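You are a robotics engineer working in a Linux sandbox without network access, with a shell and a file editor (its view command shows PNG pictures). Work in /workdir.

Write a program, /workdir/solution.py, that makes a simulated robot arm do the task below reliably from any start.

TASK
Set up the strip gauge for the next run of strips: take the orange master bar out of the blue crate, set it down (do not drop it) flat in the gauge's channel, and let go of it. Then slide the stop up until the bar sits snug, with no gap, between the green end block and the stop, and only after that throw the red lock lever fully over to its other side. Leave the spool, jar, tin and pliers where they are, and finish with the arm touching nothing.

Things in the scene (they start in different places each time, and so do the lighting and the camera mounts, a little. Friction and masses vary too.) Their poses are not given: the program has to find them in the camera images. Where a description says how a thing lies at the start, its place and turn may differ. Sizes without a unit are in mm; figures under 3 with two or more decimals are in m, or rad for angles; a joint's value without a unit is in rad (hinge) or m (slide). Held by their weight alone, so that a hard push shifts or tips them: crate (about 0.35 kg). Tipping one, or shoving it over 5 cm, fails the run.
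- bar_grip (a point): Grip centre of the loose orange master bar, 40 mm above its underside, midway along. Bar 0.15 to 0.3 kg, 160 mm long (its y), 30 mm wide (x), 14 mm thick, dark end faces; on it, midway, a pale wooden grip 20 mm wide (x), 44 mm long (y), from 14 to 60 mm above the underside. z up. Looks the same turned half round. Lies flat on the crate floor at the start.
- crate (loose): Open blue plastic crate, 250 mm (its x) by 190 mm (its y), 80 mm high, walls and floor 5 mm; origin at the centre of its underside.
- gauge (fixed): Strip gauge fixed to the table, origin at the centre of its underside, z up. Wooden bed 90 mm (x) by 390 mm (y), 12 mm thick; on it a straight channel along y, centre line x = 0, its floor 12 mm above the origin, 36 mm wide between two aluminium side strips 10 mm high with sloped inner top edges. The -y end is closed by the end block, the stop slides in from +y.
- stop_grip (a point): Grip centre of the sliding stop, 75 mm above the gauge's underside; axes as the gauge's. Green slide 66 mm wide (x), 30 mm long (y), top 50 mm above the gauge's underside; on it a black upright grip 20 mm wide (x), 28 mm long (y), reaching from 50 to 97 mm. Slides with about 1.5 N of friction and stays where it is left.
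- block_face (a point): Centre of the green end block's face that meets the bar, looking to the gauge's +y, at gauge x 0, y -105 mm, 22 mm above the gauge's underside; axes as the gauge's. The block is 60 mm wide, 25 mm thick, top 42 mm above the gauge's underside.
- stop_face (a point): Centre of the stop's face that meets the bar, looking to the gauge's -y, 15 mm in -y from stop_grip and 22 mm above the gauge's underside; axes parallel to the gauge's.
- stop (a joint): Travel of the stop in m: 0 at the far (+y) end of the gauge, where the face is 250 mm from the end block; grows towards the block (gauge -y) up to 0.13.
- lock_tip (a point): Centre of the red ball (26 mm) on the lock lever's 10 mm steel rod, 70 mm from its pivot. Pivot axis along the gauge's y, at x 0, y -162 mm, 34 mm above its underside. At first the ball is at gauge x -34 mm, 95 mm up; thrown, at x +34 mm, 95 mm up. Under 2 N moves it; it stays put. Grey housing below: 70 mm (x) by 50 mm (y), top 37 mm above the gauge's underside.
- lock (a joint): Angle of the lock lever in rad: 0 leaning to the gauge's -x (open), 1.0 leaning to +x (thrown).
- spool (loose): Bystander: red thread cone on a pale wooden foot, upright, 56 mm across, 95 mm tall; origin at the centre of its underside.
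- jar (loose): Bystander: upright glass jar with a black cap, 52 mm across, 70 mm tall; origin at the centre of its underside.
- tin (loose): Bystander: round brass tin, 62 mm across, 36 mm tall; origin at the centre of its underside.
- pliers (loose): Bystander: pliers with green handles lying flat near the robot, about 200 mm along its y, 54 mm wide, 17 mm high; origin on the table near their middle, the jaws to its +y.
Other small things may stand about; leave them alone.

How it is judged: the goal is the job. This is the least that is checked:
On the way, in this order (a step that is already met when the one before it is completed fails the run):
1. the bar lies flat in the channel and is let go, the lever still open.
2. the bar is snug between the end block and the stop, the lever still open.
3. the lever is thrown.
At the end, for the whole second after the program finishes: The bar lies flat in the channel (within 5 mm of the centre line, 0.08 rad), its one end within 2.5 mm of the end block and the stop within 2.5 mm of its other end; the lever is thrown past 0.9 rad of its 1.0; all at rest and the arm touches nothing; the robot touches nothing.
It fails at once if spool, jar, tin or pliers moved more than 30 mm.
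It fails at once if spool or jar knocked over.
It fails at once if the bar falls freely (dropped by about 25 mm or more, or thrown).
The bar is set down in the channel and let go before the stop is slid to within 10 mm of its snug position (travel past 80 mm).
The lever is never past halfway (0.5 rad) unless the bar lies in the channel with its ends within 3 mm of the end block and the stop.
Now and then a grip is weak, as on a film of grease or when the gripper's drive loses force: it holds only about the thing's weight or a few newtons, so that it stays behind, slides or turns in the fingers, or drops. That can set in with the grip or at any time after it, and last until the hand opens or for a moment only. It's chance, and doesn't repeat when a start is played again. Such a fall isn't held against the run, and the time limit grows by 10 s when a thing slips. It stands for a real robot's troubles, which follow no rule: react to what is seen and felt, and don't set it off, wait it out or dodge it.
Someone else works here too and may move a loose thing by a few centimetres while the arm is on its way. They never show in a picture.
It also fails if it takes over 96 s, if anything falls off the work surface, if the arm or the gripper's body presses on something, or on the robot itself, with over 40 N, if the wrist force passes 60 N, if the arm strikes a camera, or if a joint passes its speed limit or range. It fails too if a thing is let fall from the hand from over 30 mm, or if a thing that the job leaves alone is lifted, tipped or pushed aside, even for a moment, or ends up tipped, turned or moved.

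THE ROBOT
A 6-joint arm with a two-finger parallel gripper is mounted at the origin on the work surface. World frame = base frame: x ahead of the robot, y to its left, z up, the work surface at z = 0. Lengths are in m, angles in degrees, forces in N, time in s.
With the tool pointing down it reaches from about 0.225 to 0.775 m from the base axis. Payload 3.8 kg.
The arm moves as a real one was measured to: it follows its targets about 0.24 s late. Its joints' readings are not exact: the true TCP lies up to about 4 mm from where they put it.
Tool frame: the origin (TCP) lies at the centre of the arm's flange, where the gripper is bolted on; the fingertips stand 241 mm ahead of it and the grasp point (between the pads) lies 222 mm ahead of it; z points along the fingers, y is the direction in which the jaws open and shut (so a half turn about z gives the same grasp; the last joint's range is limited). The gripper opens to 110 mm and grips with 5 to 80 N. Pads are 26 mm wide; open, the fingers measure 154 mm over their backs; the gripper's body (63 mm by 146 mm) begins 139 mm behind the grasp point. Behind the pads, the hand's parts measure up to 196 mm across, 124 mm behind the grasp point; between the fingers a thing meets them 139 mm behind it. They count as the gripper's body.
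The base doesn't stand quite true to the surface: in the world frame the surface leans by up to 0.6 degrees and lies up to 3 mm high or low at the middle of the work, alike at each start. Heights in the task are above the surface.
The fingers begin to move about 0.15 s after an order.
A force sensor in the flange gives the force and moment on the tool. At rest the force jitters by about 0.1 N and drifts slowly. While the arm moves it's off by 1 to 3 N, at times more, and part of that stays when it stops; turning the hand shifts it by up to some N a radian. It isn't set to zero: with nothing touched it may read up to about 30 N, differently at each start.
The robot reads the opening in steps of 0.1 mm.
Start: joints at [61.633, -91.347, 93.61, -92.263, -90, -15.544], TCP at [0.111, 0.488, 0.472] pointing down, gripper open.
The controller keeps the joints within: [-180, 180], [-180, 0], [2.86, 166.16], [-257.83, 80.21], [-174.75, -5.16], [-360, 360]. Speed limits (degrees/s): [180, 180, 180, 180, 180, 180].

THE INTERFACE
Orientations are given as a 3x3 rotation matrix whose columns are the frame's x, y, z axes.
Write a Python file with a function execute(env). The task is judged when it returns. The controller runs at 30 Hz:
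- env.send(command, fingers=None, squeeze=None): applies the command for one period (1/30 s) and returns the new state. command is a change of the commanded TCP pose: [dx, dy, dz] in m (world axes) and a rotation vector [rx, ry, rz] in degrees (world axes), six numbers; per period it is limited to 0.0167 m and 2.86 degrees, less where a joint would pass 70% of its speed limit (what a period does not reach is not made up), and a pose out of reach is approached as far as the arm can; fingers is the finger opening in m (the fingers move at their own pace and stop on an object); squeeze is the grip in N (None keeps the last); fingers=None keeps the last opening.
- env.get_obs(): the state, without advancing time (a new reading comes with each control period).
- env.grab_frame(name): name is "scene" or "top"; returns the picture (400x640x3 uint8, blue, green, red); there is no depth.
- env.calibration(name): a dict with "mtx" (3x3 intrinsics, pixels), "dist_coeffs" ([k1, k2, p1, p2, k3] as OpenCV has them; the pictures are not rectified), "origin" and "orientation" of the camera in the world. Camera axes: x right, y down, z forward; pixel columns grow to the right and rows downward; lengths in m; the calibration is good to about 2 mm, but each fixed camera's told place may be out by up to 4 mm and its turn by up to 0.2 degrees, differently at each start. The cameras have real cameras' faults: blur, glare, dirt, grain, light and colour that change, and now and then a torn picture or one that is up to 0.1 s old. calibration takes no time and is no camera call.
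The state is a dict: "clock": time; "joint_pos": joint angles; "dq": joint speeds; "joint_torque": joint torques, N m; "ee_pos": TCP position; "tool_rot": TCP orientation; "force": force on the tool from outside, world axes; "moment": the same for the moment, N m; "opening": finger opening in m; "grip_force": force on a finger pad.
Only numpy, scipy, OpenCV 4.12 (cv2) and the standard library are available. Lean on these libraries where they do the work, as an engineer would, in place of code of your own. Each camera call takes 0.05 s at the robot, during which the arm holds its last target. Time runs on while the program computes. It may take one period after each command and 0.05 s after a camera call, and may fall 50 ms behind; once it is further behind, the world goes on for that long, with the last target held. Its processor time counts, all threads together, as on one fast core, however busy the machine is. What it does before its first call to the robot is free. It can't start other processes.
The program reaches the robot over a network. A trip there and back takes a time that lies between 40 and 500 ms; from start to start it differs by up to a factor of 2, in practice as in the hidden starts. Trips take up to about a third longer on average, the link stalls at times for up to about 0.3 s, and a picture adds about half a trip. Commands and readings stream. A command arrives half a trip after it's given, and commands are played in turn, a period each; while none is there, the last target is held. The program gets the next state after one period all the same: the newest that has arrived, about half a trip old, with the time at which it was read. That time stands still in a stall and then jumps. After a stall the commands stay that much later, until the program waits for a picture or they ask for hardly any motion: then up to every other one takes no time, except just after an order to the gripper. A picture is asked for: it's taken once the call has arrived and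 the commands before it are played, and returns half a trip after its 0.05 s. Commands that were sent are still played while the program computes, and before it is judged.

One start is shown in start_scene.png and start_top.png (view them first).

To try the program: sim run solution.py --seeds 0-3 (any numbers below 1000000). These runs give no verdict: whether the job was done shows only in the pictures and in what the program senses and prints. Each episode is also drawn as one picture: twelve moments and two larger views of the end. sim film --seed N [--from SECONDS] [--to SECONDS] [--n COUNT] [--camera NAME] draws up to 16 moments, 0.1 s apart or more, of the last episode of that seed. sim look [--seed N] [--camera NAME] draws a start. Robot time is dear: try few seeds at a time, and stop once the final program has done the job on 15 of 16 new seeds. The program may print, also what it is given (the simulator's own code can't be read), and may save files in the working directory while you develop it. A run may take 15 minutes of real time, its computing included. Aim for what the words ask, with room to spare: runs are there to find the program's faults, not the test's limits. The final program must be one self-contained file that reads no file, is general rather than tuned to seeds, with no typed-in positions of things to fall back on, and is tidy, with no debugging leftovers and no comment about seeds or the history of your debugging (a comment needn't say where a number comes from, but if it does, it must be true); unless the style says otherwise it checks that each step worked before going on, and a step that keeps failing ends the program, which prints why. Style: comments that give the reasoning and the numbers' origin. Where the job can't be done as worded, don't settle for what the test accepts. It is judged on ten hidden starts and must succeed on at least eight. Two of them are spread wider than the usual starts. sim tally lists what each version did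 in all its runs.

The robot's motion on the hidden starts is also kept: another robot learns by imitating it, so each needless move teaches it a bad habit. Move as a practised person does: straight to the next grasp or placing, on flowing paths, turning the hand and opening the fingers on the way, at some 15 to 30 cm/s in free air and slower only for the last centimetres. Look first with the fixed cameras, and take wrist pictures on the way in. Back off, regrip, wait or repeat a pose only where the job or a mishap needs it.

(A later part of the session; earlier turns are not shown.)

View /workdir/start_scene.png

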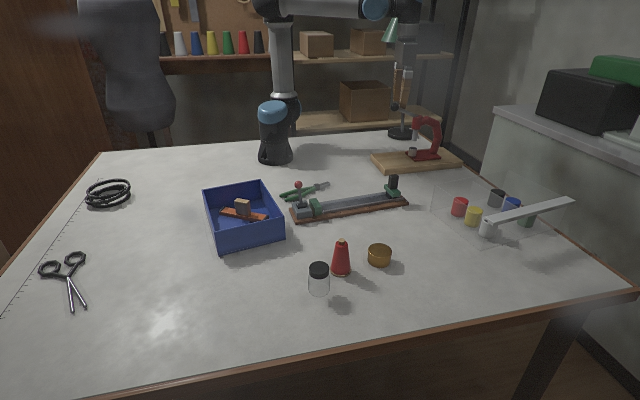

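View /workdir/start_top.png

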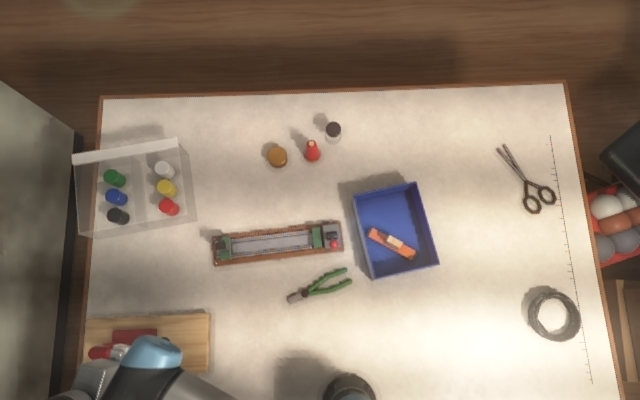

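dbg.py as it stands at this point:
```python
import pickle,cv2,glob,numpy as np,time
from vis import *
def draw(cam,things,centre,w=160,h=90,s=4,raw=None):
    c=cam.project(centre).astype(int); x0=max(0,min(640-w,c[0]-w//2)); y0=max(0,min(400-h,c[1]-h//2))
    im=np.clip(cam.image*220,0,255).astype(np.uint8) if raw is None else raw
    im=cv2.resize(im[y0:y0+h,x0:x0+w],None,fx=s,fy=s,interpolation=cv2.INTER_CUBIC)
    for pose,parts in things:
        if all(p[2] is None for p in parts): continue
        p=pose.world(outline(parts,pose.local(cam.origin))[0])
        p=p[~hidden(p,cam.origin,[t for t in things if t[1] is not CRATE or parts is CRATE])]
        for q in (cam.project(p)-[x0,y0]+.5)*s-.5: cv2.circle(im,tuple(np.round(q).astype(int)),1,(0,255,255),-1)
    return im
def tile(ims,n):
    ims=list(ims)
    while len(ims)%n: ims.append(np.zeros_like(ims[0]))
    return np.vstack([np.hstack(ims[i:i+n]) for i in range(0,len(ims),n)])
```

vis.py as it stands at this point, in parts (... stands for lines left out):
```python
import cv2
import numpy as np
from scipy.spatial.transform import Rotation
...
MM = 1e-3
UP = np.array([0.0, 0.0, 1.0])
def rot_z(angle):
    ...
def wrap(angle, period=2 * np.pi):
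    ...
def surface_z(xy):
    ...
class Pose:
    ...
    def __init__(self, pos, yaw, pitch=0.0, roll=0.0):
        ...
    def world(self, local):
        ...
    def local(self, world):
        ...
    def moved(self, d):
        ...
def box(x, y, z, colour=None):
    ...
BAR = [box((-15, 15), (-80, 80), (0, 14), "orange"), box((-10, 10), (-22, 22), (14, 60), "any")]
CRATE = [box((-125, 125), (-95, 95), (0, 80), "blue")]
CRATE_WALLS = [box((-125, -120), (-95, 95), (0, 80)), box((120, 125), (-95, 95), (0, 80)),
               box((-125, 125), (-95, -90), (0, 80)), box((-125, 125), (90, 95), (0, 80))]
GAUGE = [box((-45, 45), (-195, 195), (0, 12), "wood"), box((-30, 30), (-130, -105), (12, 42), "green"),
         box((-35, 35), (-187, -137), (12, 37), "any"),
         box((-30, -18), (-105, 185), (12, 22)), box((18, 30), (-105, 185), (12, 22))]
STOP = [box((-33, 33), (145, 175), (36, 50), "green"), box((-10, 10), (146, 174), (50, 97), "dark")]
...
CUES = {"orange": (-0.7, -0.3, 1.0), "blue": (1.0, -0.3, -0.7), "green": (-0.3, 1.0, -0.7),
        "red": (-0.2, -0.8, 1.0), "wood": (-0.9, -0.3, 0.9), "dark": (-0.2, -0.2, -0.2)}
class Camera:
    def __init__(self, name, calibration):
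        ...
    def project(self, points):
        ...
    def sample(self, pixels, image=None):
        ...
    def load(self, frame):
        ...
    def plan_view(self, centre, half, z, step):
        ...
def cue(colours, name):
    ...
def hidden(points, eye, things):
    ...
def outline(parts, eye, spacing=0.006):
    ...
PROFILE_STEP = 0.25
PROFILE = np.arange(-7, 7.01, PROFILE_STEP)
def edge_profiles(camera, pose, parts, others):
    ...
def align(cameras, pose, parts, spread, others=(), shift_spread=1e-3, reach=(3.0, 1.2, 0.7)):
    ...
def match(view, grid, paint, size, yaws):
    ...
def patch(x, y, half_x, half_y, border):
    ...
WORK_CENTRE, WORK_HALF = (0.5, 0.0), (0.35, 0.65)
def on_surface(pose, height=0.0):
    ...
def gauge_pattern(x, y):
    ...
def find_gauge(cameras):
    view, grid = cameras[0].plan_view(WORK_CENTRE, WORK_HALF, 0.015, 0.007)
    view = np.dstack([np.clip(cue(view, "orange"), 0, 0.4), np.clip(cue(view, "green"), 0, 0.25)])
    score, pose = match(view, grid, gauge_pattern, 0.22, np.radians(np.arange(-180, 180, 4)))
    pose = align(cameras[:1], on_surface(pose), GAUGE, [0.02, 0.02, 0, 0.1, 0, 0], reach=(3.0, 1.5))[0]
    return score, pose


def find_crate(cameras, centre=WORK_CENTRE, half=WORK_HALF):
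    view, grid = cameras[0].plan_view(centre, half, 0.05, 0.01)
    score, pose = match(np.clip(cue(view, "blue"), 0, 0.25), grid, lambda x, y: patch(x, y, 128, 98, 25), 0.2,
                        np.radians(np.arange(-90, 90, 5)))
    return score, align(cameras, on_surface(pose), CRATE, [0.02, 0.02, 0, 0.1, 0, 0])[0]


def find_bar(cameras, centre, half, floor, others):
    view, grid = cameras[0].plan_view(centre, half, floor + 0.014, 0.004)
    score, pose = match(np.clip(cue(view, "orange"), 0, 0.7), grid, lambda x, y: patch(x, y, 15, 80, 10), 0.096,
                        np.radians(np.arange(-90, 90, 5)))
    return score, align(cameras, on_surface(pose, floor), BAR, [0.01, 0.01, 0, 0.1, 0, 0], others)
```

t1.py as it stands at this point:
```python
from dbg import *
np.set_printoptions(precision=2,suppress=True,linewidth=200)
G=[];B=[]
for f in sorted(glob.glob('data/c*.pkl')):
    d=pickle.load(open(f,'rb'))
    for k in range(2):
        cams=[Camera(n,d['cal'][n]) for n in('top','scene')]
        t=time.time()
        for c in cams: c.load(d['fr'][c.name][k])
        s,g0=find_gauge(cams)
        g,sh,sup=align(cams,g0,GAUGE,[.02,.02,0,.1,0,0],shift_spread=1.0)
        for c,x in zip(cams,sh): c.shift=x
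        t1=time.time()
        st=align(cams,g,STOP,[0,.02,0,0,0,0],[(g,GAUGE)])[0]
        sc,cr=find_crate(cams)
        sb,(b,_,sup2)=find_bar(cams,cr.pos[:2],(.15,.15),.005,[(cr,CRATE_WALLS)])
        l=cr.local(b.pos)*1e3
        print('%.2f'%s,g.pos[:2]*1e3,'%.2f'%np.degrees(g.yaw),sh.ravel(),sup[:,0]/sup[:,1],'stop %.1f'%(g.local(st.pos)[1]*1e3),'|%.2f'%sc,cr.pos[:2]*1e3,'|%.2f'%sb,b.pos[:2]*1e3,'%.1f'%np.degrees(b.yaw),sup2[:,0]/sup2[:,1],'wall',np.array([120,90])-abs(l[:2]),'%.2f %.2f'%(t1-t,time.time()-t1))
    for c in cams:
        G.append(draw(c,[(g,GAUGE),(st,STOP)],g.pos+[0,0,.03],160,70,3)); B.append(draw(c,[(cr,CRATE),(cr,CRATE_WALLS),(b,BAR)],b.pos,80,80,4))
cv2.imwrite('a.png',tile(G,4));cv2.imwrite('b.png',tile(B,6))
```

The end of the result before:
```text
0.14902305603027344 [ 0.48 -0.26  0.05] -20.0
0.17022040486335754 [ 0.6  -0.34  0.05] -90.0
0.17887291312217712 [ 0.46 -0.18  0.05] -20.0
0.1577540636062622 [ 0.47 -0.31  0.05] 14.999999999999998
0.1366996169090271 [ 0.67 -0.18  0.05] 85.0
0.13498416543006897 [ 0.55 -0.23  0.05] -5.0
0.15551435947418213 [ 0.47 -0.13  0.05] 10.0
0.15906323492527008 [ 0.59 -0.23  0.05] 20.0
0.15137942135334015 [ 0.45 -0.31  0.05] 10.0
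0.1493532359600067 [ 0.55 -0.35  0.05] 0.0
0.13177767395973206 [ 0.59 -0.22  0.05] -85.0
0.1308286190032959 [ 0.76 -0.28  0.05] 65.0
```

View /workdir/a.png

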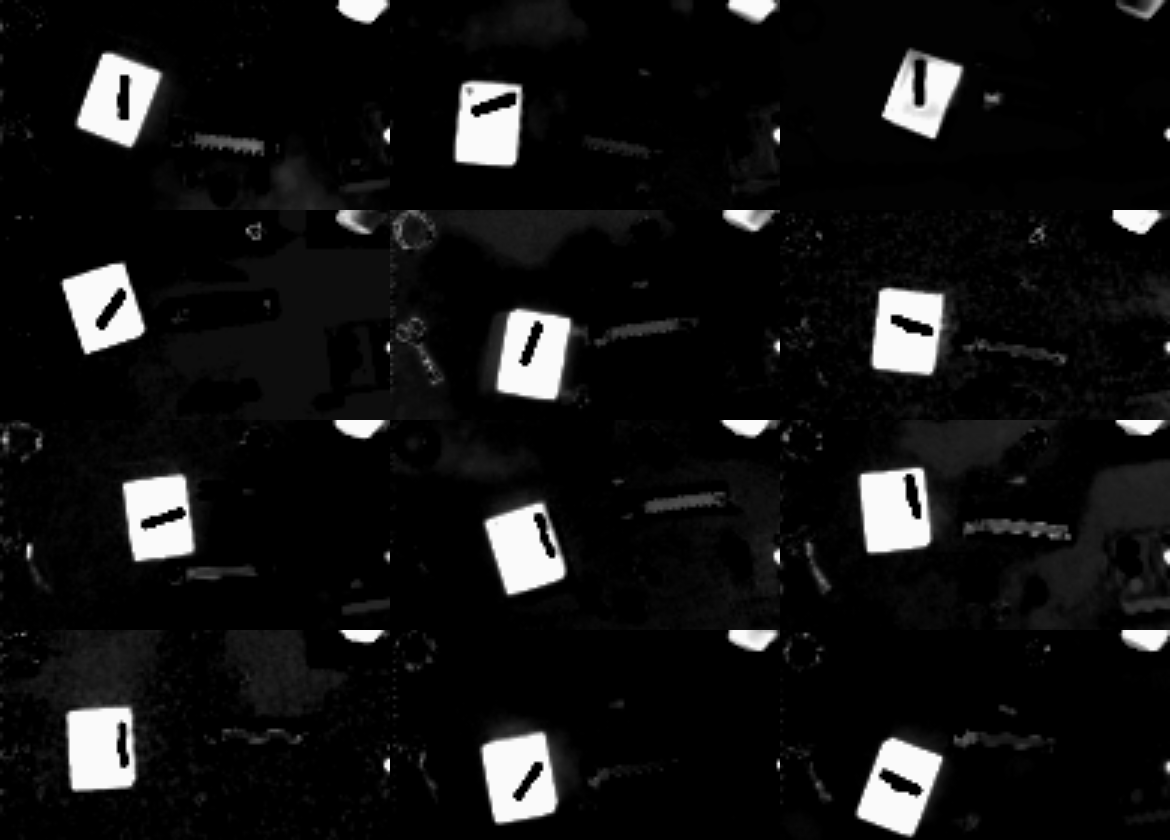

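```bash
cd /workdir; python3 - <<'E'
s=open('vis.py').read()
a=s.index('def find_crate'); b=s.index('def find_bar')
s=s[:a]+'''def find_crate(cameras):
    view, grid = cameras[0].plan_view(WORK_CENTRE, WORK_HALF, 0.045, 0.005)
    blue = cv2.morphologyEx((cue(view, "blue") > 0.14).astype(np.uint8), cv2.MORPH_OPEN, np.ones((3, 3)))
    contour = max(cv2.findContours(blue, cv2.RETR_EXTERNAL, cv2.CHAIN_APPROX_NONE)[0], key=cv2.contourArea)
    centre, size, angle = cv2.minAreaRect(grid[contour[:, 0, 1], contour[:, 0, 0], :2].astype(np.float32))
    pose = Pose([*centre, 0], np.radians(angle + 90 * (size[0] < size[1])))
    return size[0] * size[1], align(cameras, on_surface(pose), CRATE, [0.02, 0.02, 0, 0.1, 0, 0])[0]


def stop_pose(gauge, travel):
    return gauge.moved(np.array([0, -travel, 0, 0, 0, 0]))


def find_stop(cameras, gauge, others=()):
    others = [(gauge, GAUGE), *others]
    travels = np.arange(0, 0.131, 0.005)
    middle = len(PROFILE) // 2 - 3
    scores = [sum(edge_profiles(camera, stop_pose(gauge, travel), STOP, others)[0][:, middle - 3:middle + 4].sum()
                  for camera in cameras) for travel in travels]
    pose = align(cameras, stop_pose(gauge, travels[np.argmax(scores)]), STOP, [0, 0.005, 0, 0, 0, 0], others, reach=(1.2, 0.7))[0]
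    return -gauge.local(pose.pos)[1]


'''+s[b:]
open('vis.py','w').write(s)
s=open('t1.py').read().replace("align(cams,g,STOP,[0,.02,0,0,0,0],[(g,GAUGE)])[0]","stop_pose(g,find_stop(cams,g))").replace("range(2)","range(1)")
open('t1.py','w').write(s)
E
python3 t1.py
cat > logwrap.py <<'E'

import pickle as _pk
_execute = execute
class _Log:
    def __init__(s, env): s.env=env; s.steps=[]; s.frames=[]
    def send(s, c, fingers=None, squeeze=None):
        o=s.env.send(c, fingers, squeeze); s.steps.append((np.array(c),fingers,squeeze,o)); return o
    def get_obs(s): return s.env.get_obs()
    def calibration(s,n): return s.env.calibration(n)
    def grab_frame(s,n):
        f=s.env.grab_frame(n); s.frames.append((n,len(s.steps),s.env.get_obs(),f)); return f
def execute(env):
    L=_Log(env); cal={n:env.calibration(n) for n in('top','scene')}; o=env.get_obs()
    try: _execute(L)
    finally:
        k='%.4f'%cal['top']['origin'][0]; print('log',k)
        _pk.dump(dict(cal=cal,obs=o,steps=L.steps,frames=L.frames),open('logs/%s.pkl'%k,'wb'))
E
mkdir -p logs
cat > exp.py <<'E'

DT=1/30
class Arm:
    def __init__(s,env):
        s.env=env; s.state=env.get_obs(); R=s.state['tool_rot']
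        s.pos=s.state['ee_pos']+0.222*R[:,2]; s.yaw=np.arctan2(-R[0,1],R[1,1]); s.f=None; s.q=None; s.n=0
    def step(s,p,yaw):
        s.state=s.env.send([*(p-s.pos),0,0,np.degrees(yaw-s.yaw)],s.f,s.q); s.pos=np.array(p); s.yaw=yaw; s.n+=1
    def wait(s,t):
        for _ in range(int(t/DT)): s.step(s.pos,s.yaw)
    def go(s,p,yaw=None,v=0.2):
        yaw=s.yaw if yaw is None else s.yaw+wrap(yaw-s.yaw,np.pi)
        p0,y0=s.pos,s.yaw; n=int(max(np.linalg.norm(p-p0)/v,abs(yaw-y0)/0.8,0.4)/DT)
        for i in range(1,n+1):
            u=.5-.5*np.cos(np.pi*i/n); s.step(p0+u*(p-p0),y0+u*(yaw-y0))
    def here(s): return s.state['ee_pos']+0.222*s.state['tool_rot'][:,2]
    def touch(s,d,dist,v=0.006,lim=6):
        f0=s.state['force']
        for i in range(int(dist/v/DT)):
            s.step(s.pos+d*v*DT,s.yaw)
            if -(s.state['force']-f0)@d>lim: break
        print('touch',s.n,s.here(),s.pos,s.state['force']-f0)
def execute(env):
    np.set_printoptions(precision=4,suppress=True)
    cams=[Camera(n,env.calibration(n)) for n in('top','scene')]
    def look():
        for c in cams: c.load(env.grab_frame(c.name))
    look(); A=Arm(env)
    s,g0=find_gauge(cams)
    g,sh,sup=align(cams,g0,GAUGE,[.02,.02,0,.1,0,0],shift_spread=1.0)
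    for c,x in zip(cams,sh): c.shift=x
    tr=find_stop(cams,g); cr=find_crate(cams)[1]
    b=find_bar(cams,cr.pos[:2],(.15,.15),.005,[(cr,CRATE_WALLS)])[1][0]
    print(g.pos,g.yaw,tr,b.pos,b.yaw)
    A.f=0.07;A.q=20
    A.go(b.pos+UP*.17,b.yaw); A.go(b.pos+UP*.115); A.wait(.4); look()
    A.go(b.pos+UP*.043,v=.08); A.wait(.3); A.f=0.0; A.wait(1.2); look(); print('open',A.state['opening'])
    A.go(b.pos+UP*.16,v=.1); A.wait(.5); look()
    T=g.world([0,-.013,.055])
    A.go((A.pos+T)/2*[1,1,0]+UP*.18,g.yaw); A.wait(.5); look()
    A.go(T+UP*.12); A.go(T+UP*.03,v=.1); A.wait(.5); look()
    A.go(T+UP*.014,v=.03);A.wait(.5); A.touch(-UP,.025); A.wait(.6); look()
    A.go(A.pos+UP*.002); A.f=.07; A.wait(1.0)
    S=g.world([0,.16-tr,.082])
    A.go(T+UP*.085); A.f=.054; A.go(S+UP*.06); A.wait(.4); look(); A.go(S,v=.08); A.wait(.3); A.q=10; A.f=0; A.wait(1); look()
    A.go(g.world([0,.078,.082]),v=.06); A.wait(.4); A.touch(-g.rot[:,1],.02,lim=9); A.wait(.6); look()
    A.go(A.pos+g.rot[:,1]*.001); A.f=.054; A.wait(.8); A.go(A.pos+UP*.06)
    Bp=lambda a:g.world([.07*np.sin(a),-.162,.034+.07*np.cos(a)+.004])
    A.go(Bp(-.5)+UP*.045); A.wait(.4); look(); A.go(Bp(-.5),v=.06); A.wait(.3); A.q=8; A.f=0; A.wait(1)
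    for a in np.linspace(-.5,.58,70): A.step(Bp(a),A.yaw)
    A.wait(.6); A.f=.054; A.wait(.8); A.go(A.pos+UP*.07); A.wait(.4); look()
E
cat vis.py exp.py logwrap.py > dev.py; sim run dev.py --seeds 3
```

```text
0.20 [629.18  96.72] -6.60 [ 0.62 -0.69  0.43 -0.82] [0.39 0.34] stop -6.8 |0.06 [ 473.31 -254.13] |0.41 [ 475.46 -247.55] -92.1 [0.67 0.6 ] wall [119.61  83.09] 0.27 0.13
0.24 [635.79  83.24] -10.41 [ 0.57 -0.77  0.37 -1.23] [0.46 0.31] stop -12.2 |0.06 [ 553.01 -322.41] |0.36 [ 504.15 -320.27] 17.3 [0.61 0.58] wall [71.11 88.64] 0.26 0.10
0.18 [504.36 201.94] -11.67 [-0.32 -0.3  -0.36 -0.16] [0.41 0.37] stop -19.7 |0.05 [ 449.4 -178.6] |0.15 [ 427.46 -196.91] -90.7 [0.49 0.53] wall [106.13  65.02] 0.26 0.14
0.24 [484.13  81.54] 7.04 [ 0.23 -1.41 -0.04 -1.3 ] [0.53 0.4 ] stop -0.9 |0.06 [ 464.49 -307.58] |0.32 [ 478.75 -292.24] 55.5 [0.66 0.71] wall [101.66  79.89] 0.41 0.16
0.20 [544.82 205.19] 7.60 [-0.06 -0.96 -0.25 -0.4 ] [0.44 0.45] stop -21.9 |0.06 [ 623.74 -173.12] |0.36 [ 601.34 -191.03] 69.8 [0.73 0.95] wall [100.88  68.62] 0.31 0.11
0.26 [616.31 133.29] -10.05 [ 0.11 -1.72 -0.04 -0.93] [0.56 0.44] stop -13.8 |0.06 [ 545.02 -223.99] |0.40 [ 536.8  -217.66] -18.7 [0.59 0.78] wall [111.15  84.58] 0.42 0.14
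0.22 [659.16  90.41] 3.39 [ 0.68 -0.92  0.41 -0.39] [0.41 0.37] stop -13.2 |0.06 [ 467.18 -119.36] |0.37 [ 478.18 -112.54] 18.8 [0.69 0.78] wall [108.21  84.64] 0.38 0.15
0.26 [427.02 293.19] 7.18 [ 0.25 -0.11  0.25  0.76] [0.46 0.46] stop -5.9 |0.06 [ 568.25 -200.81] |0.29 [ 538.49 -137.91] -72.4 [0.58 0.58] wall [111.48  20.94] 0.34 0.13
0.26 [507.35 140.92] -4.05 [ 0.63 -0.29  0.6  -0.18] [0.44 0.33] stop -16.1 |0.06 [ 442.17 -266.97] |0.34 [ 404.91 -215.43] -76.9 [0.61 0.45] wall [88.74 34.61] 0.36 0.10
0.27 [502.56 208.11] -1.20 [ 0.22 -0.26  0.23 -0.18] [0.51 0.3 ] stop -5.6 |0.06 [ 536.01 -314.99] |0.28 [ 532.47 -248.53] -88.2 [0.65 0.51] wall [118.89  23.46] 0.27 0.10
0.22 [615.18 177.03] 7.91 [-0.85 -0.18 -0.75  0.64] [0.46 0.3 ] stop -27.1 |0.06 [ 635.62 -226.5 ] |0.35 [ 662.39 -205.28] 55.9 [0.8  0.69] wall [89.82 74.  ] 0.28 0.10
0.20 [513.94 106.29] -4.74 [-0.08 -1.66 -0.34 -2.36] [0.44 0.38] stop -11.9 |0.06 [ 660.9  -253.86] |0.38 [ 661.53 -260.67] -26.3 [0.77 0.9 ] wall [116.99  83.86] 0.27 0.11
seed 3: ran (45.7 s, 0.35 s of it while the program computed)
  peaks (forces smoothed over 0.04 s; joint_speed as a share of its limit): {'wrist_N': 27.93, 'joint_speed': 0.32}
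  printed:
    [0.6592 0.0904 0.    ] 0.05909422003101451 0.01321365984400653 [ 0.4782 -0.1125  0.005 ] 0.3283803192799308
    open 0.042744
    touch 454 [0.66   0.0774 0.0564] [0.6599 0.0774 0.0534] [-2.5422 -0.0116  7.5546]
    touch 715 [0.655  0.1632 0.0821] [0.6551 0.1589 0.082 ] [-0.0947  9.2748 -0.7308]
    log 0.2735
seed 3 drawn, picture: /workdir/pics/film_13_3.png
1 run
```

View /workdir/pics/film_13_3.png

```bash
cd /workdir; python3 -c "import matplotlib; print(1)"; cat > pl.py <<'E'
import pickle,sys,numpy as np,cv2
from dbg import tile
def load(k):
    d=pickle.load(open('logs/%s.pkl'%k,'rb')); S=d['steps']
    g=lambda n:np.array([s[3][n] for s in S])
    d.update(t=g('clock'),F=g('force'),M=g('moment'),op=g('opening'),gf=g('grip_force'),R=g('tool_rot'))
    d['p']=g('ee_pos')+.222*d['R'][:,:,2]; o=d['obs']
    d['c']=o['ee_pos']+.222*o['tool_rot'][:,2]+np.cumsum([s[0][:3] for s in S],0)
    return d
def plot(series,a,b,fn,W=1800,H=230):
    out=[]
    for name,Y in series:
        Y=np.array(Y)[a:b].reshape(b-a,-1); im=np.full((H,W,3),255,np.uint8); lo,hi=Y.min(),Y.max()+1e-9
        st=max(10,int((b-a)/200)*10)
        for i in range(-(-a//st)*st,b,st):
            x=int((i-a)/(b-a)*W); cv2.line(im,(x,0),(x,H),(225,225,225)); cv2.putText(im,str(i),(x,H-3),0,.4,(0,0,0))
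        for v in np.linspace(lo,hi,5):
            y=int(H-15-(v-lo)/(hi-lo)*(H-30)); cv2.line(im,(0,y),(W,y),(225,225,225)); cv2.putText(im,'%.3f'%v,(0,y),0,.45,(0,0,0))
        for y,c in zip(Y.T,[(0,0,255),(0,160,0),(255,0,0),(0,160,255),(160,0,160),(0,0,0)]):
            cv2.polylines(im,[np.c_[np.arange(b-a)/(b-a)*W,H-15-(y-lo)/(hi-lo)*(H-30)].astype(np.int32)],False,c,1,cv2.LINE_AA)
        cv2.putText(im,name,(100,15),0,.6,(0,0,0)); out.append(im)
    cv2.imwrite(fn,np.vstack(out))
if __name__=='__main__':
    d=load(sys.argv[1]); a,b=(int(sys.argv[2]),min(len(d['t']),int(sys.argv[3]))) if len(sys.argv)>2 else (0,len(d['t']))
    plot([('F',d['F']-d['F'][a]),('M',d['M']-d['M'][a]),('p',d['p']-d['p'][a]),('p-c',d['p']-d['c']),('open',d['op']),('grip',d['gf'])],a,b,'p.png')
E
python3 pl.py 0.2735; python3 -c "
from pl import *
d=load('0.2735')
T=[f[3] for f in d['frames'] if f[0]=='top'];S=[f[3] for f in d['frames'] if f[0]=='scene']
r=lambda i:cv2.resize(i,None,fx=2,fy=2,interpolation=cv2.INTER_CUBIC)
cv2.imwrite('a.png',tile([r(i[110:310,220:460]) for i in T],4));cv2.imwrite('b.png',tile([r(i[90:290,200:440]) for i in S],4))"
```

View /workdir/p.png

View /workdir/a.png

View /workdir/b.png

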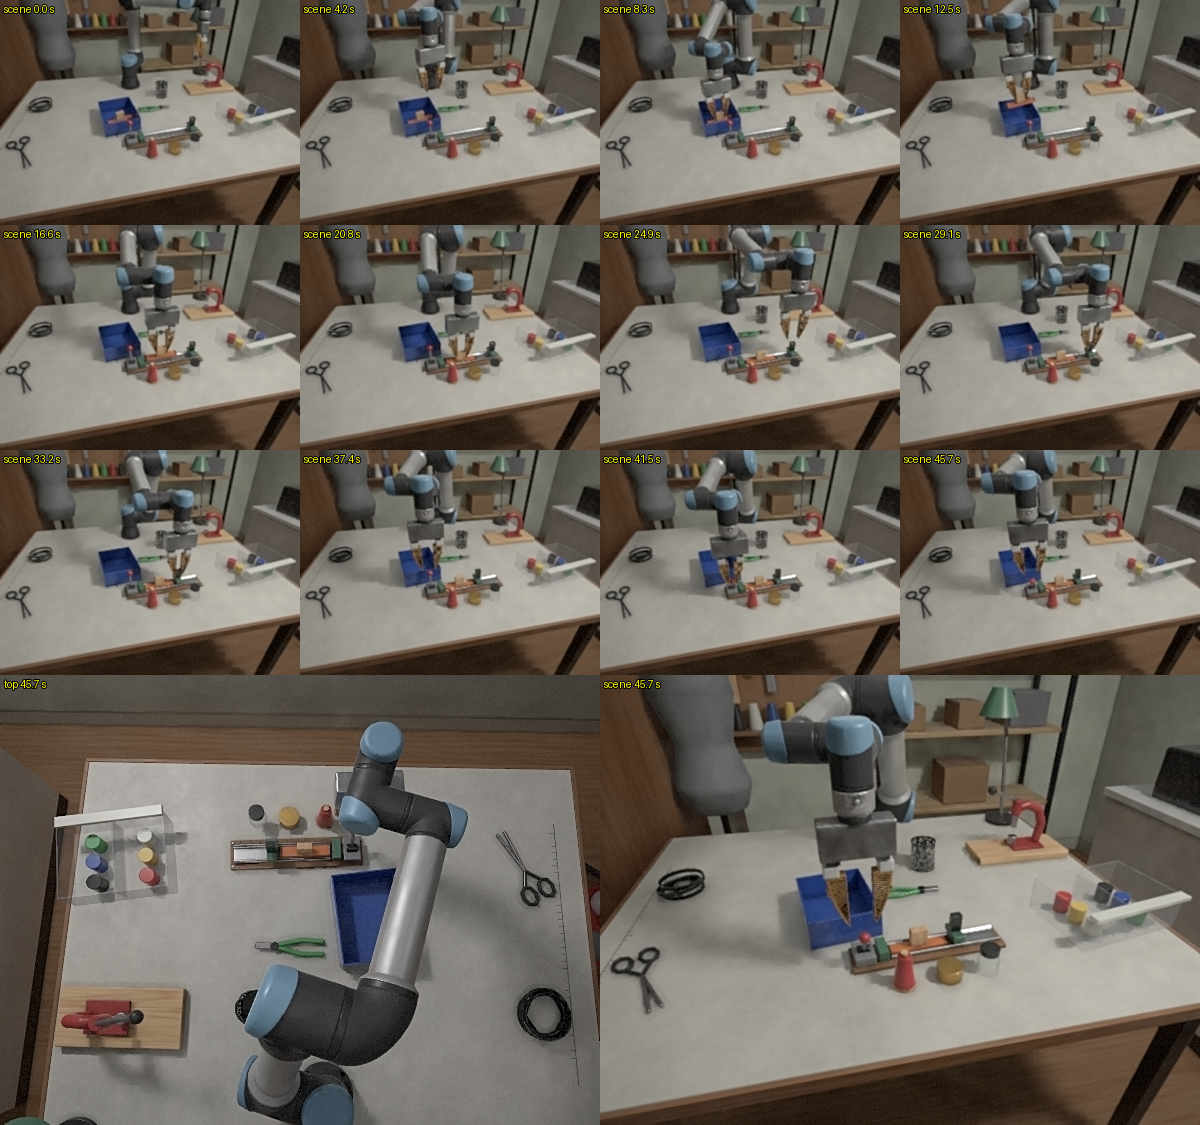

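```text
Traceback (most recent call last):
  File "<string>", line 1, in <module>
    import matplotlib; print(1)
    ^^^^^^^^^^^^^^^^^
ModuleNotFoundError: No module named 'matplotlib'
```

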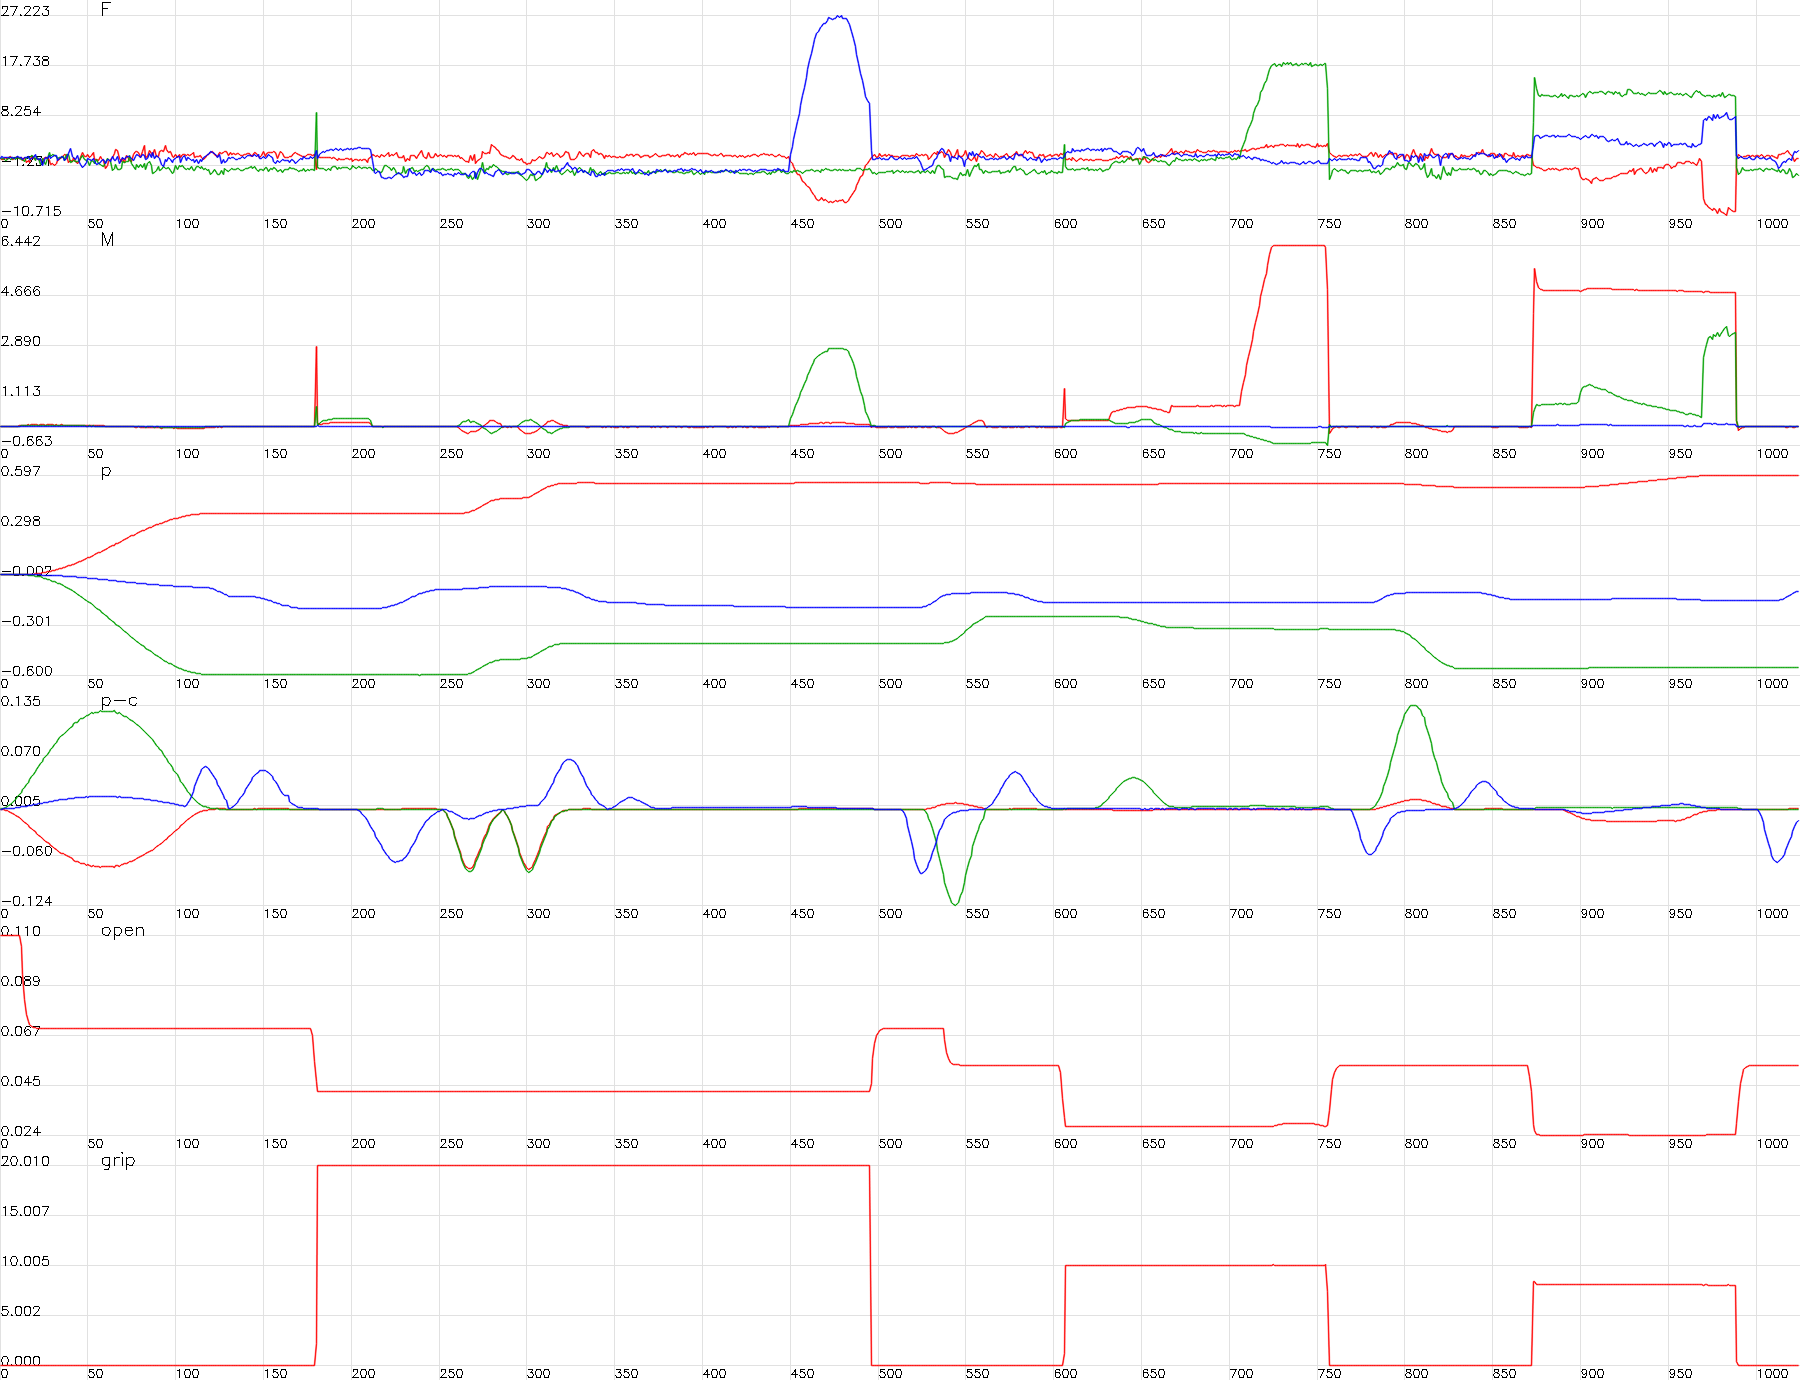

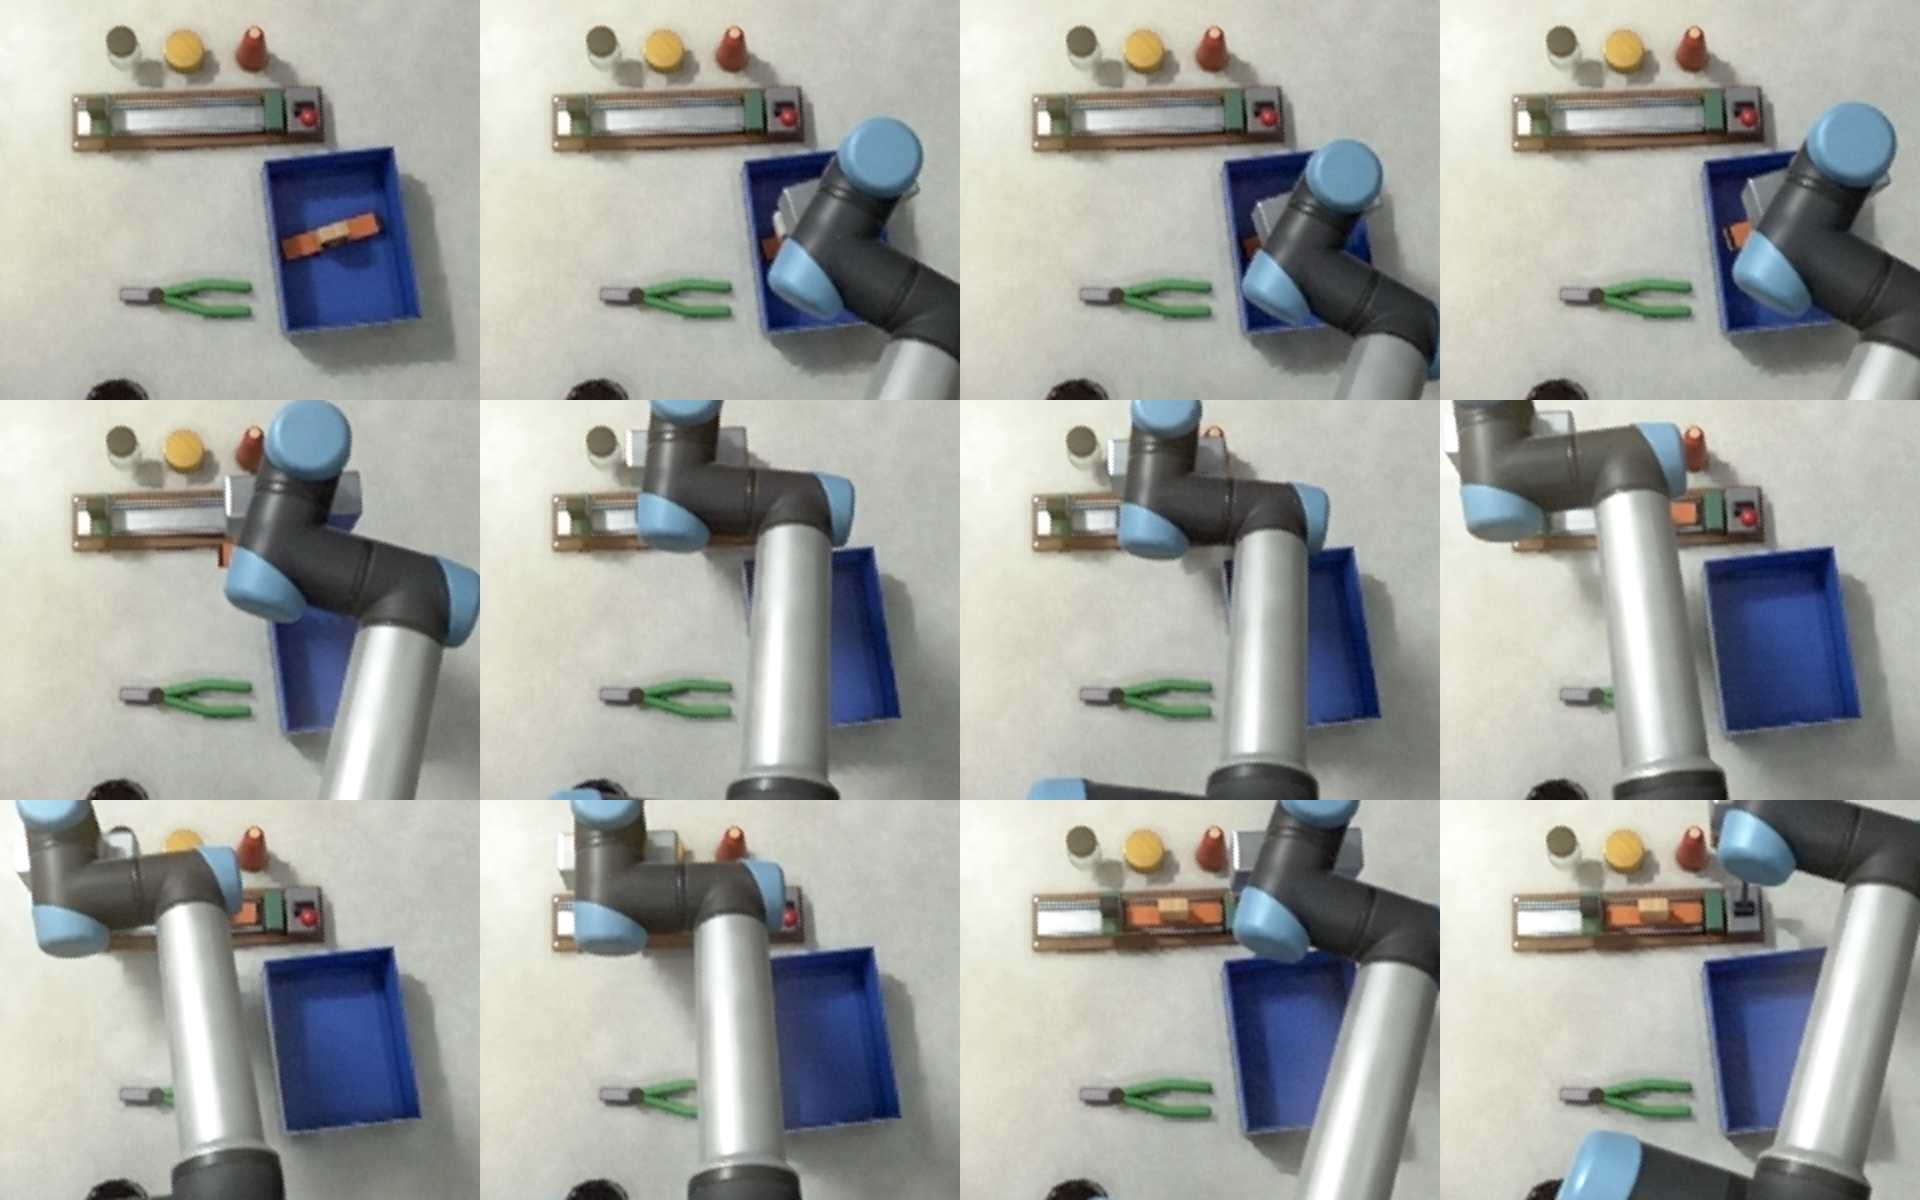

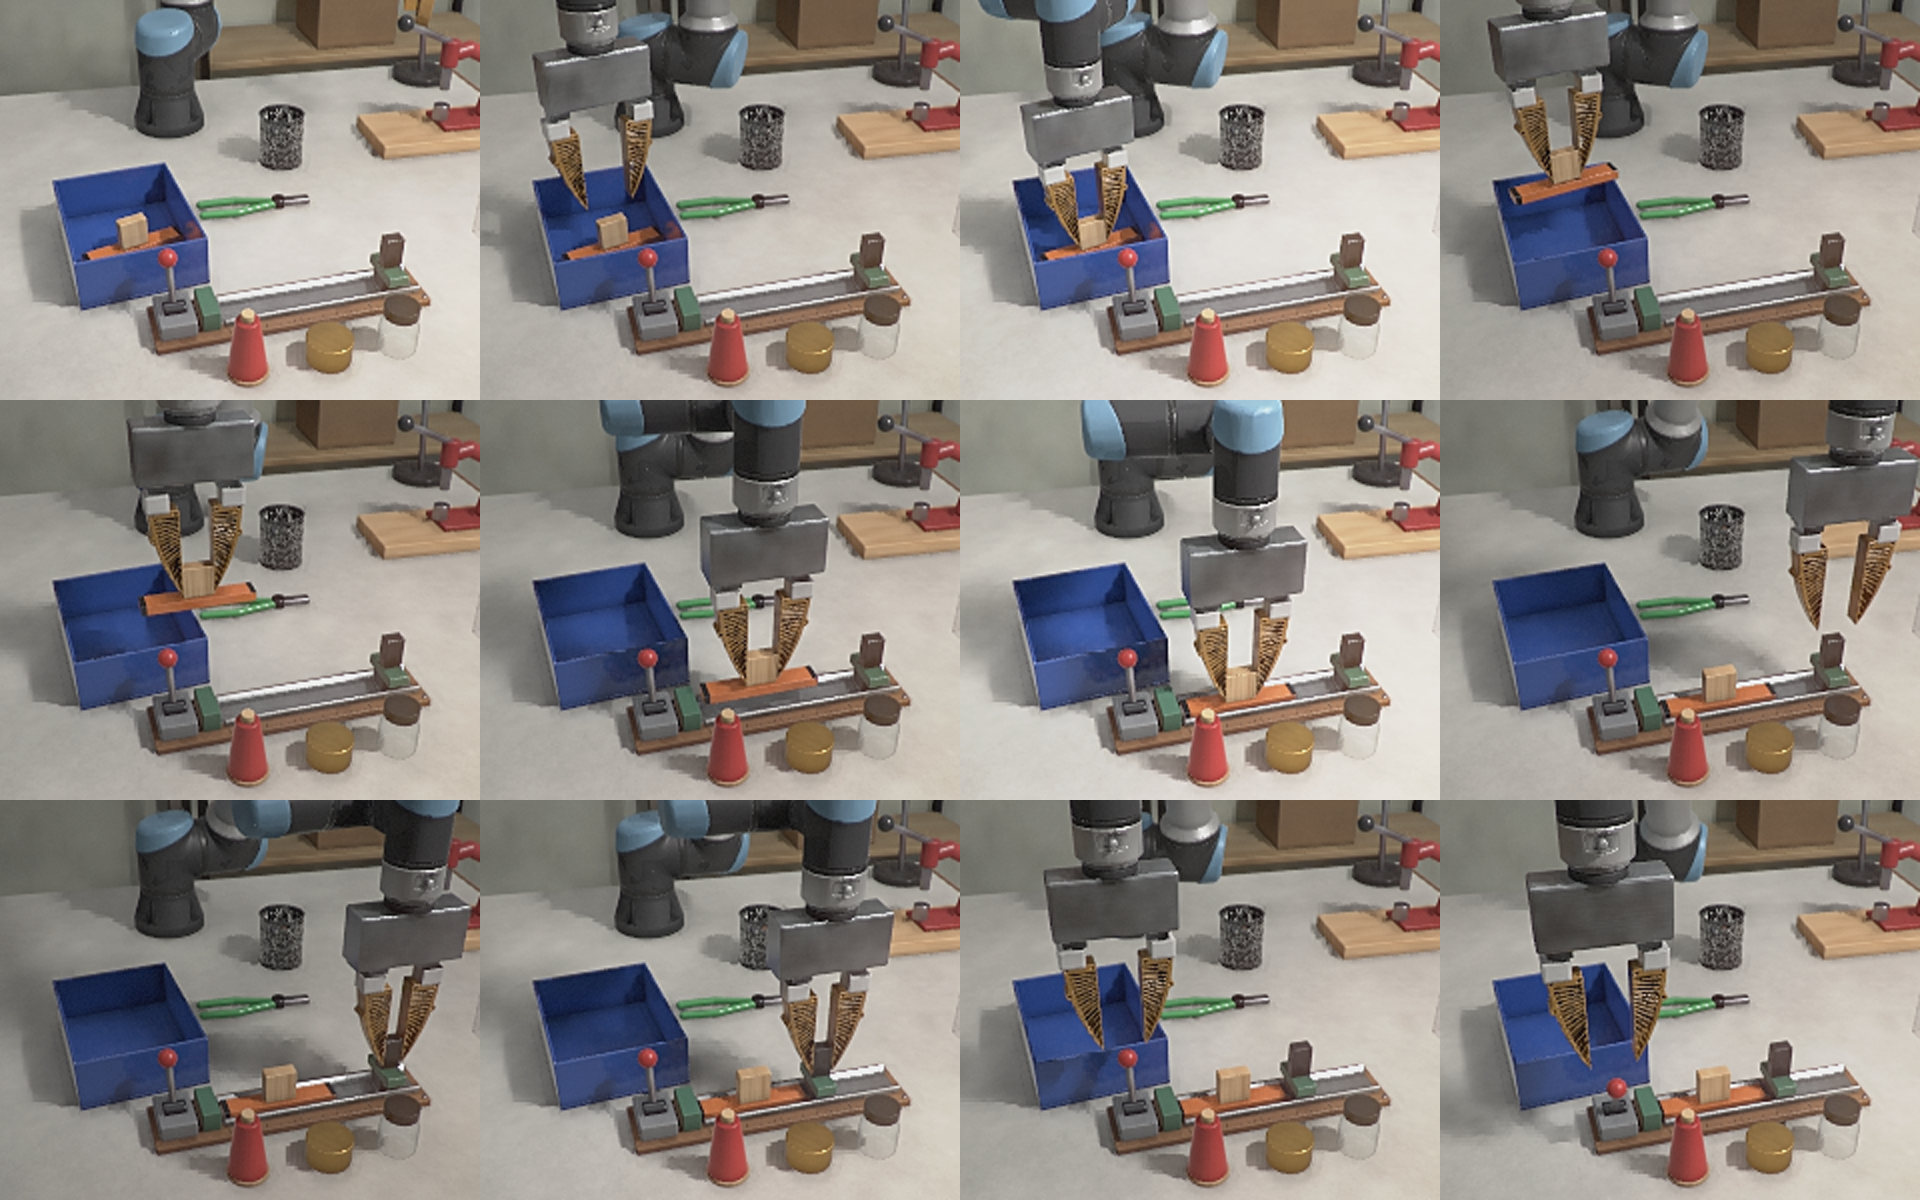

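```bash
cd /workdir; python3 - <<'E'
s=open('exp.py').read()
a=s.index("    A.f=0.07;A.q=20")
open('exp2.py','w').write(s[:a]+'''    A.f=0.0
    A.go(np.array([.33,.3,.2]),0.,v=.3)
    for xy in [(.36,.33),(.68,.42),(.70,-.42),(.3,-.42)]:
        A.go(np.array([*xy,.17]),v=.35); A.go(np.array([*xy,.027]),v=.15); A.wait(.4); A.touch(-UP,.016,v=.005,lim=3); A.go(np.array([*xy,.17]))
    A.f=0.07;A.q=25
    A.go(b.pos+UP*.17,b.yaw,v=.3); A.wait(.3)
    A.go(b.pos+UP*.043,v=.12); A.wait(.3); A.f=0.0; A.wait(.7); print('open',A.state['opening'])
    A.go(b.pos+UP*.16,v=.15)
    T=g.world([0,-.013,.055])
    A.go(T+UP*.12,g.yaw,v=.3); A.go(T+UP*.03,v=.1); A.wait(.5); look()
    for dx in OFFS:
        A.go(T+UP*.016+g.rot[:,0]*dx*MM,v=.05);A.wait(.35); print(dx); A.touch(-UP,.025,v=.007,lim=3); A.go(T+UP*.016+g.rot[:,0]*dx*MM,v=.05)
    A.wait(.4); look()
OFFS=[0,3,-3,5,-5,7,-7,9,-9,12,-12]
''')
E
cat vis.py exp2.py logwrap.py > dev.py; sim run dev.py --seeds 2-3
```

```text
seed 2: ran (59.94 s, 0.45 s of it while the program computed)
  peaks (forces smoothed over 0.04 s; joint_speed as a share of its limit): {'wrist_N': 45.46, 'joint_speed': 0.52}
  printed:
    [0.6163 0.1333 0.    ] -0.1753886362098618 0.013752117296598443 [ 0.5368 -0.2177  0.005 ] -0.32670338641264485
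    touch 159 [0.3601 0.33   0.0196] [0.36   0.33   0.0175] [-1.0735 -0.2637  3.6547]
    touch 292 [0.6696 0.417  0.022 ] [0.68   0.42   0.0198] [-1.0294 -0.4193  3.8224]
    touch 473 [ 0.689  -0.4012  0.0214] [ 0.7    -0.42    0.0192] [-0.1908  0.0968  3.4915]
    touch 632 [ 0.3006 -0.4013  0.0186] [ 0.3    -0.42    0.0165] [ 0.4497 -0.5215  3.1916]
    open 0.042432
    0
    touch 917 [0.6146 0.1393 0.0642] [0.614  0.1205 0.0614] [-1.6178  0.2542  4.6116]
    3
    touch 992 [0.6175 0.1388 0.0643] [0.617  0.12   0.0614] [-2.1113  0.8187  6.0657]
    -3
    touch 1101 [0.6116 0.1398 0.0563] [0.6111 0.121  0.0535] [-1.55    0.4051  5.5341]
    5
    touch 1168 [0.6195 0.1384 0.0661] [0.619  0.1196 0.0633] [-1.4722  1.2321  3.3703]
    -5
    touch 1277 [0.6097 0.1402 0.0563] [0.6091 0.1214 0.0535] [-0.6606  0.4117  5.0469]
    7
    touch 1336 [0.6214 0.1381 0.0679] [0.6209 0.1193 0.0652] [-1.1341  0.2589  3.1974]
    -7
    touch 1411 [0.6077 0.1405 0.0642] [0.6072 0.1217 0.0614] [0.4441 0.8122 3.8061]
    9
    touch 1467 [0.6234 0.1377 0.0686] [0.6229 0.1189 0.0659] [-1.1046  0.0452  3.2626]
    -9
    touch 1542 [0.6058 0.1409 0.0642] [0.6052 0.1221 0.0614] [0.1887 0.2613 3.2905]
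    12
    touch 1598 [0.6264 0.1372 0.0685] [0.6259 0.1184 0.0659] [-1.234   0.4098  4.0947]
    -12
    touch 1667 [0.6029 0.1413 0.0662] [0.6022 0.1226 0.0633] [ 1.9882 -0.4639  3.0348]
    log 0.2602
seed 3: ran (59.91 s, 0.38 s of it while the program computed)
  peaks (forces smoothed over 0.04 s; joint_speed as a share of its limit): {'wrist_N': 22.24, 'joint_speed': 0.52}
  printed:
    [0.6592 0.0904 0.    ] 0.05909422003101451 0.01321365984400653 [ 0.4782 -0.1125  0.005 ] 0.3283803192799308
    touch 161 [0.3601 0.33   0.0196] [0.36   0.33   0.0172] [-0.7397 -0.1491  3.1405]
    touch 296 [0.6696 0.417  0.0221] [0.68   0.42   0.0195] [ 0.1118 -0.5489  3.2405]
    touch 478 [ 0.689  -0.4012  0.0214] [ 0.7   -0.42   0.019] [-0.693   0.5095  3.348 ]
    touch 639 [ 0.3007 -0.4012  0.0186] [ 0.3    -0.42    0.0162] [-0.2803  0.7111  3.6407]
    open 0.04212
    0
    touch 919 [0.6606 0.0963 0.065 ] [0.6599 0.0774 0.0617] [0.3595 0.4397 4.273 ]
    3
    touch 994 [0.6636 0.0964 0.0647] [0.6629 0.0776 0.0614] [0.6776 0.0118 3.1738]
    -3
    touch 1060 [0.6577 0.0961 0.0669] [0.6569 0.0773 0.0635] [1.4948 0.2586 3.6092]
    5
    touch 1168 [0.6655 0.0965 0.057 ] [0.6649 0.0777 0.0537] [-2.742   0.1571  6.0551]
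    -5
    touch 1225 [0.6556 0.0959 0.0689] [0.6549 0.0771 0.0656] [0.5709 0.3573 3.5008]
    7
    touch 1332 [0.6674 0.0967 0.0571] [0.6669 0.0779 0.054 ] [-0.6254  0.2775  4.1823]
    -7
    touch 1388 [0.6536 0.0959 0.0691] [0.6529 0.077  0.0659] [0.7882 0.481  3.6916]
    9
    touch 1461 [0.6694 0.0968 0.0651] [0.6689 0.078  0.0619] [-1.5696  0.5143  3.5822]
    -9
    touch 1517 [0.6516 0.0957 0.069 ] [0.6509 0.0769 0.0659] [0.1826 0.9961 4.011 ]
    12
    touch 1589 [0.6723 0.097  0.0653] [0.6719 0.0781 0.0621] [-2.1145 -0.0447  3.8502]
    -12
    touch 1648 [0.6486 0.0956 0.069 ] [0.648  0.0767 0.0656] [0.3968 0.5038 4.3243]
    log 0.2735
seed 2 drawn, picture: /workdir/pics/film_15_2.png
seed 3 drawn, picture: /workdir/pics/film_15_3.png
2 run
```

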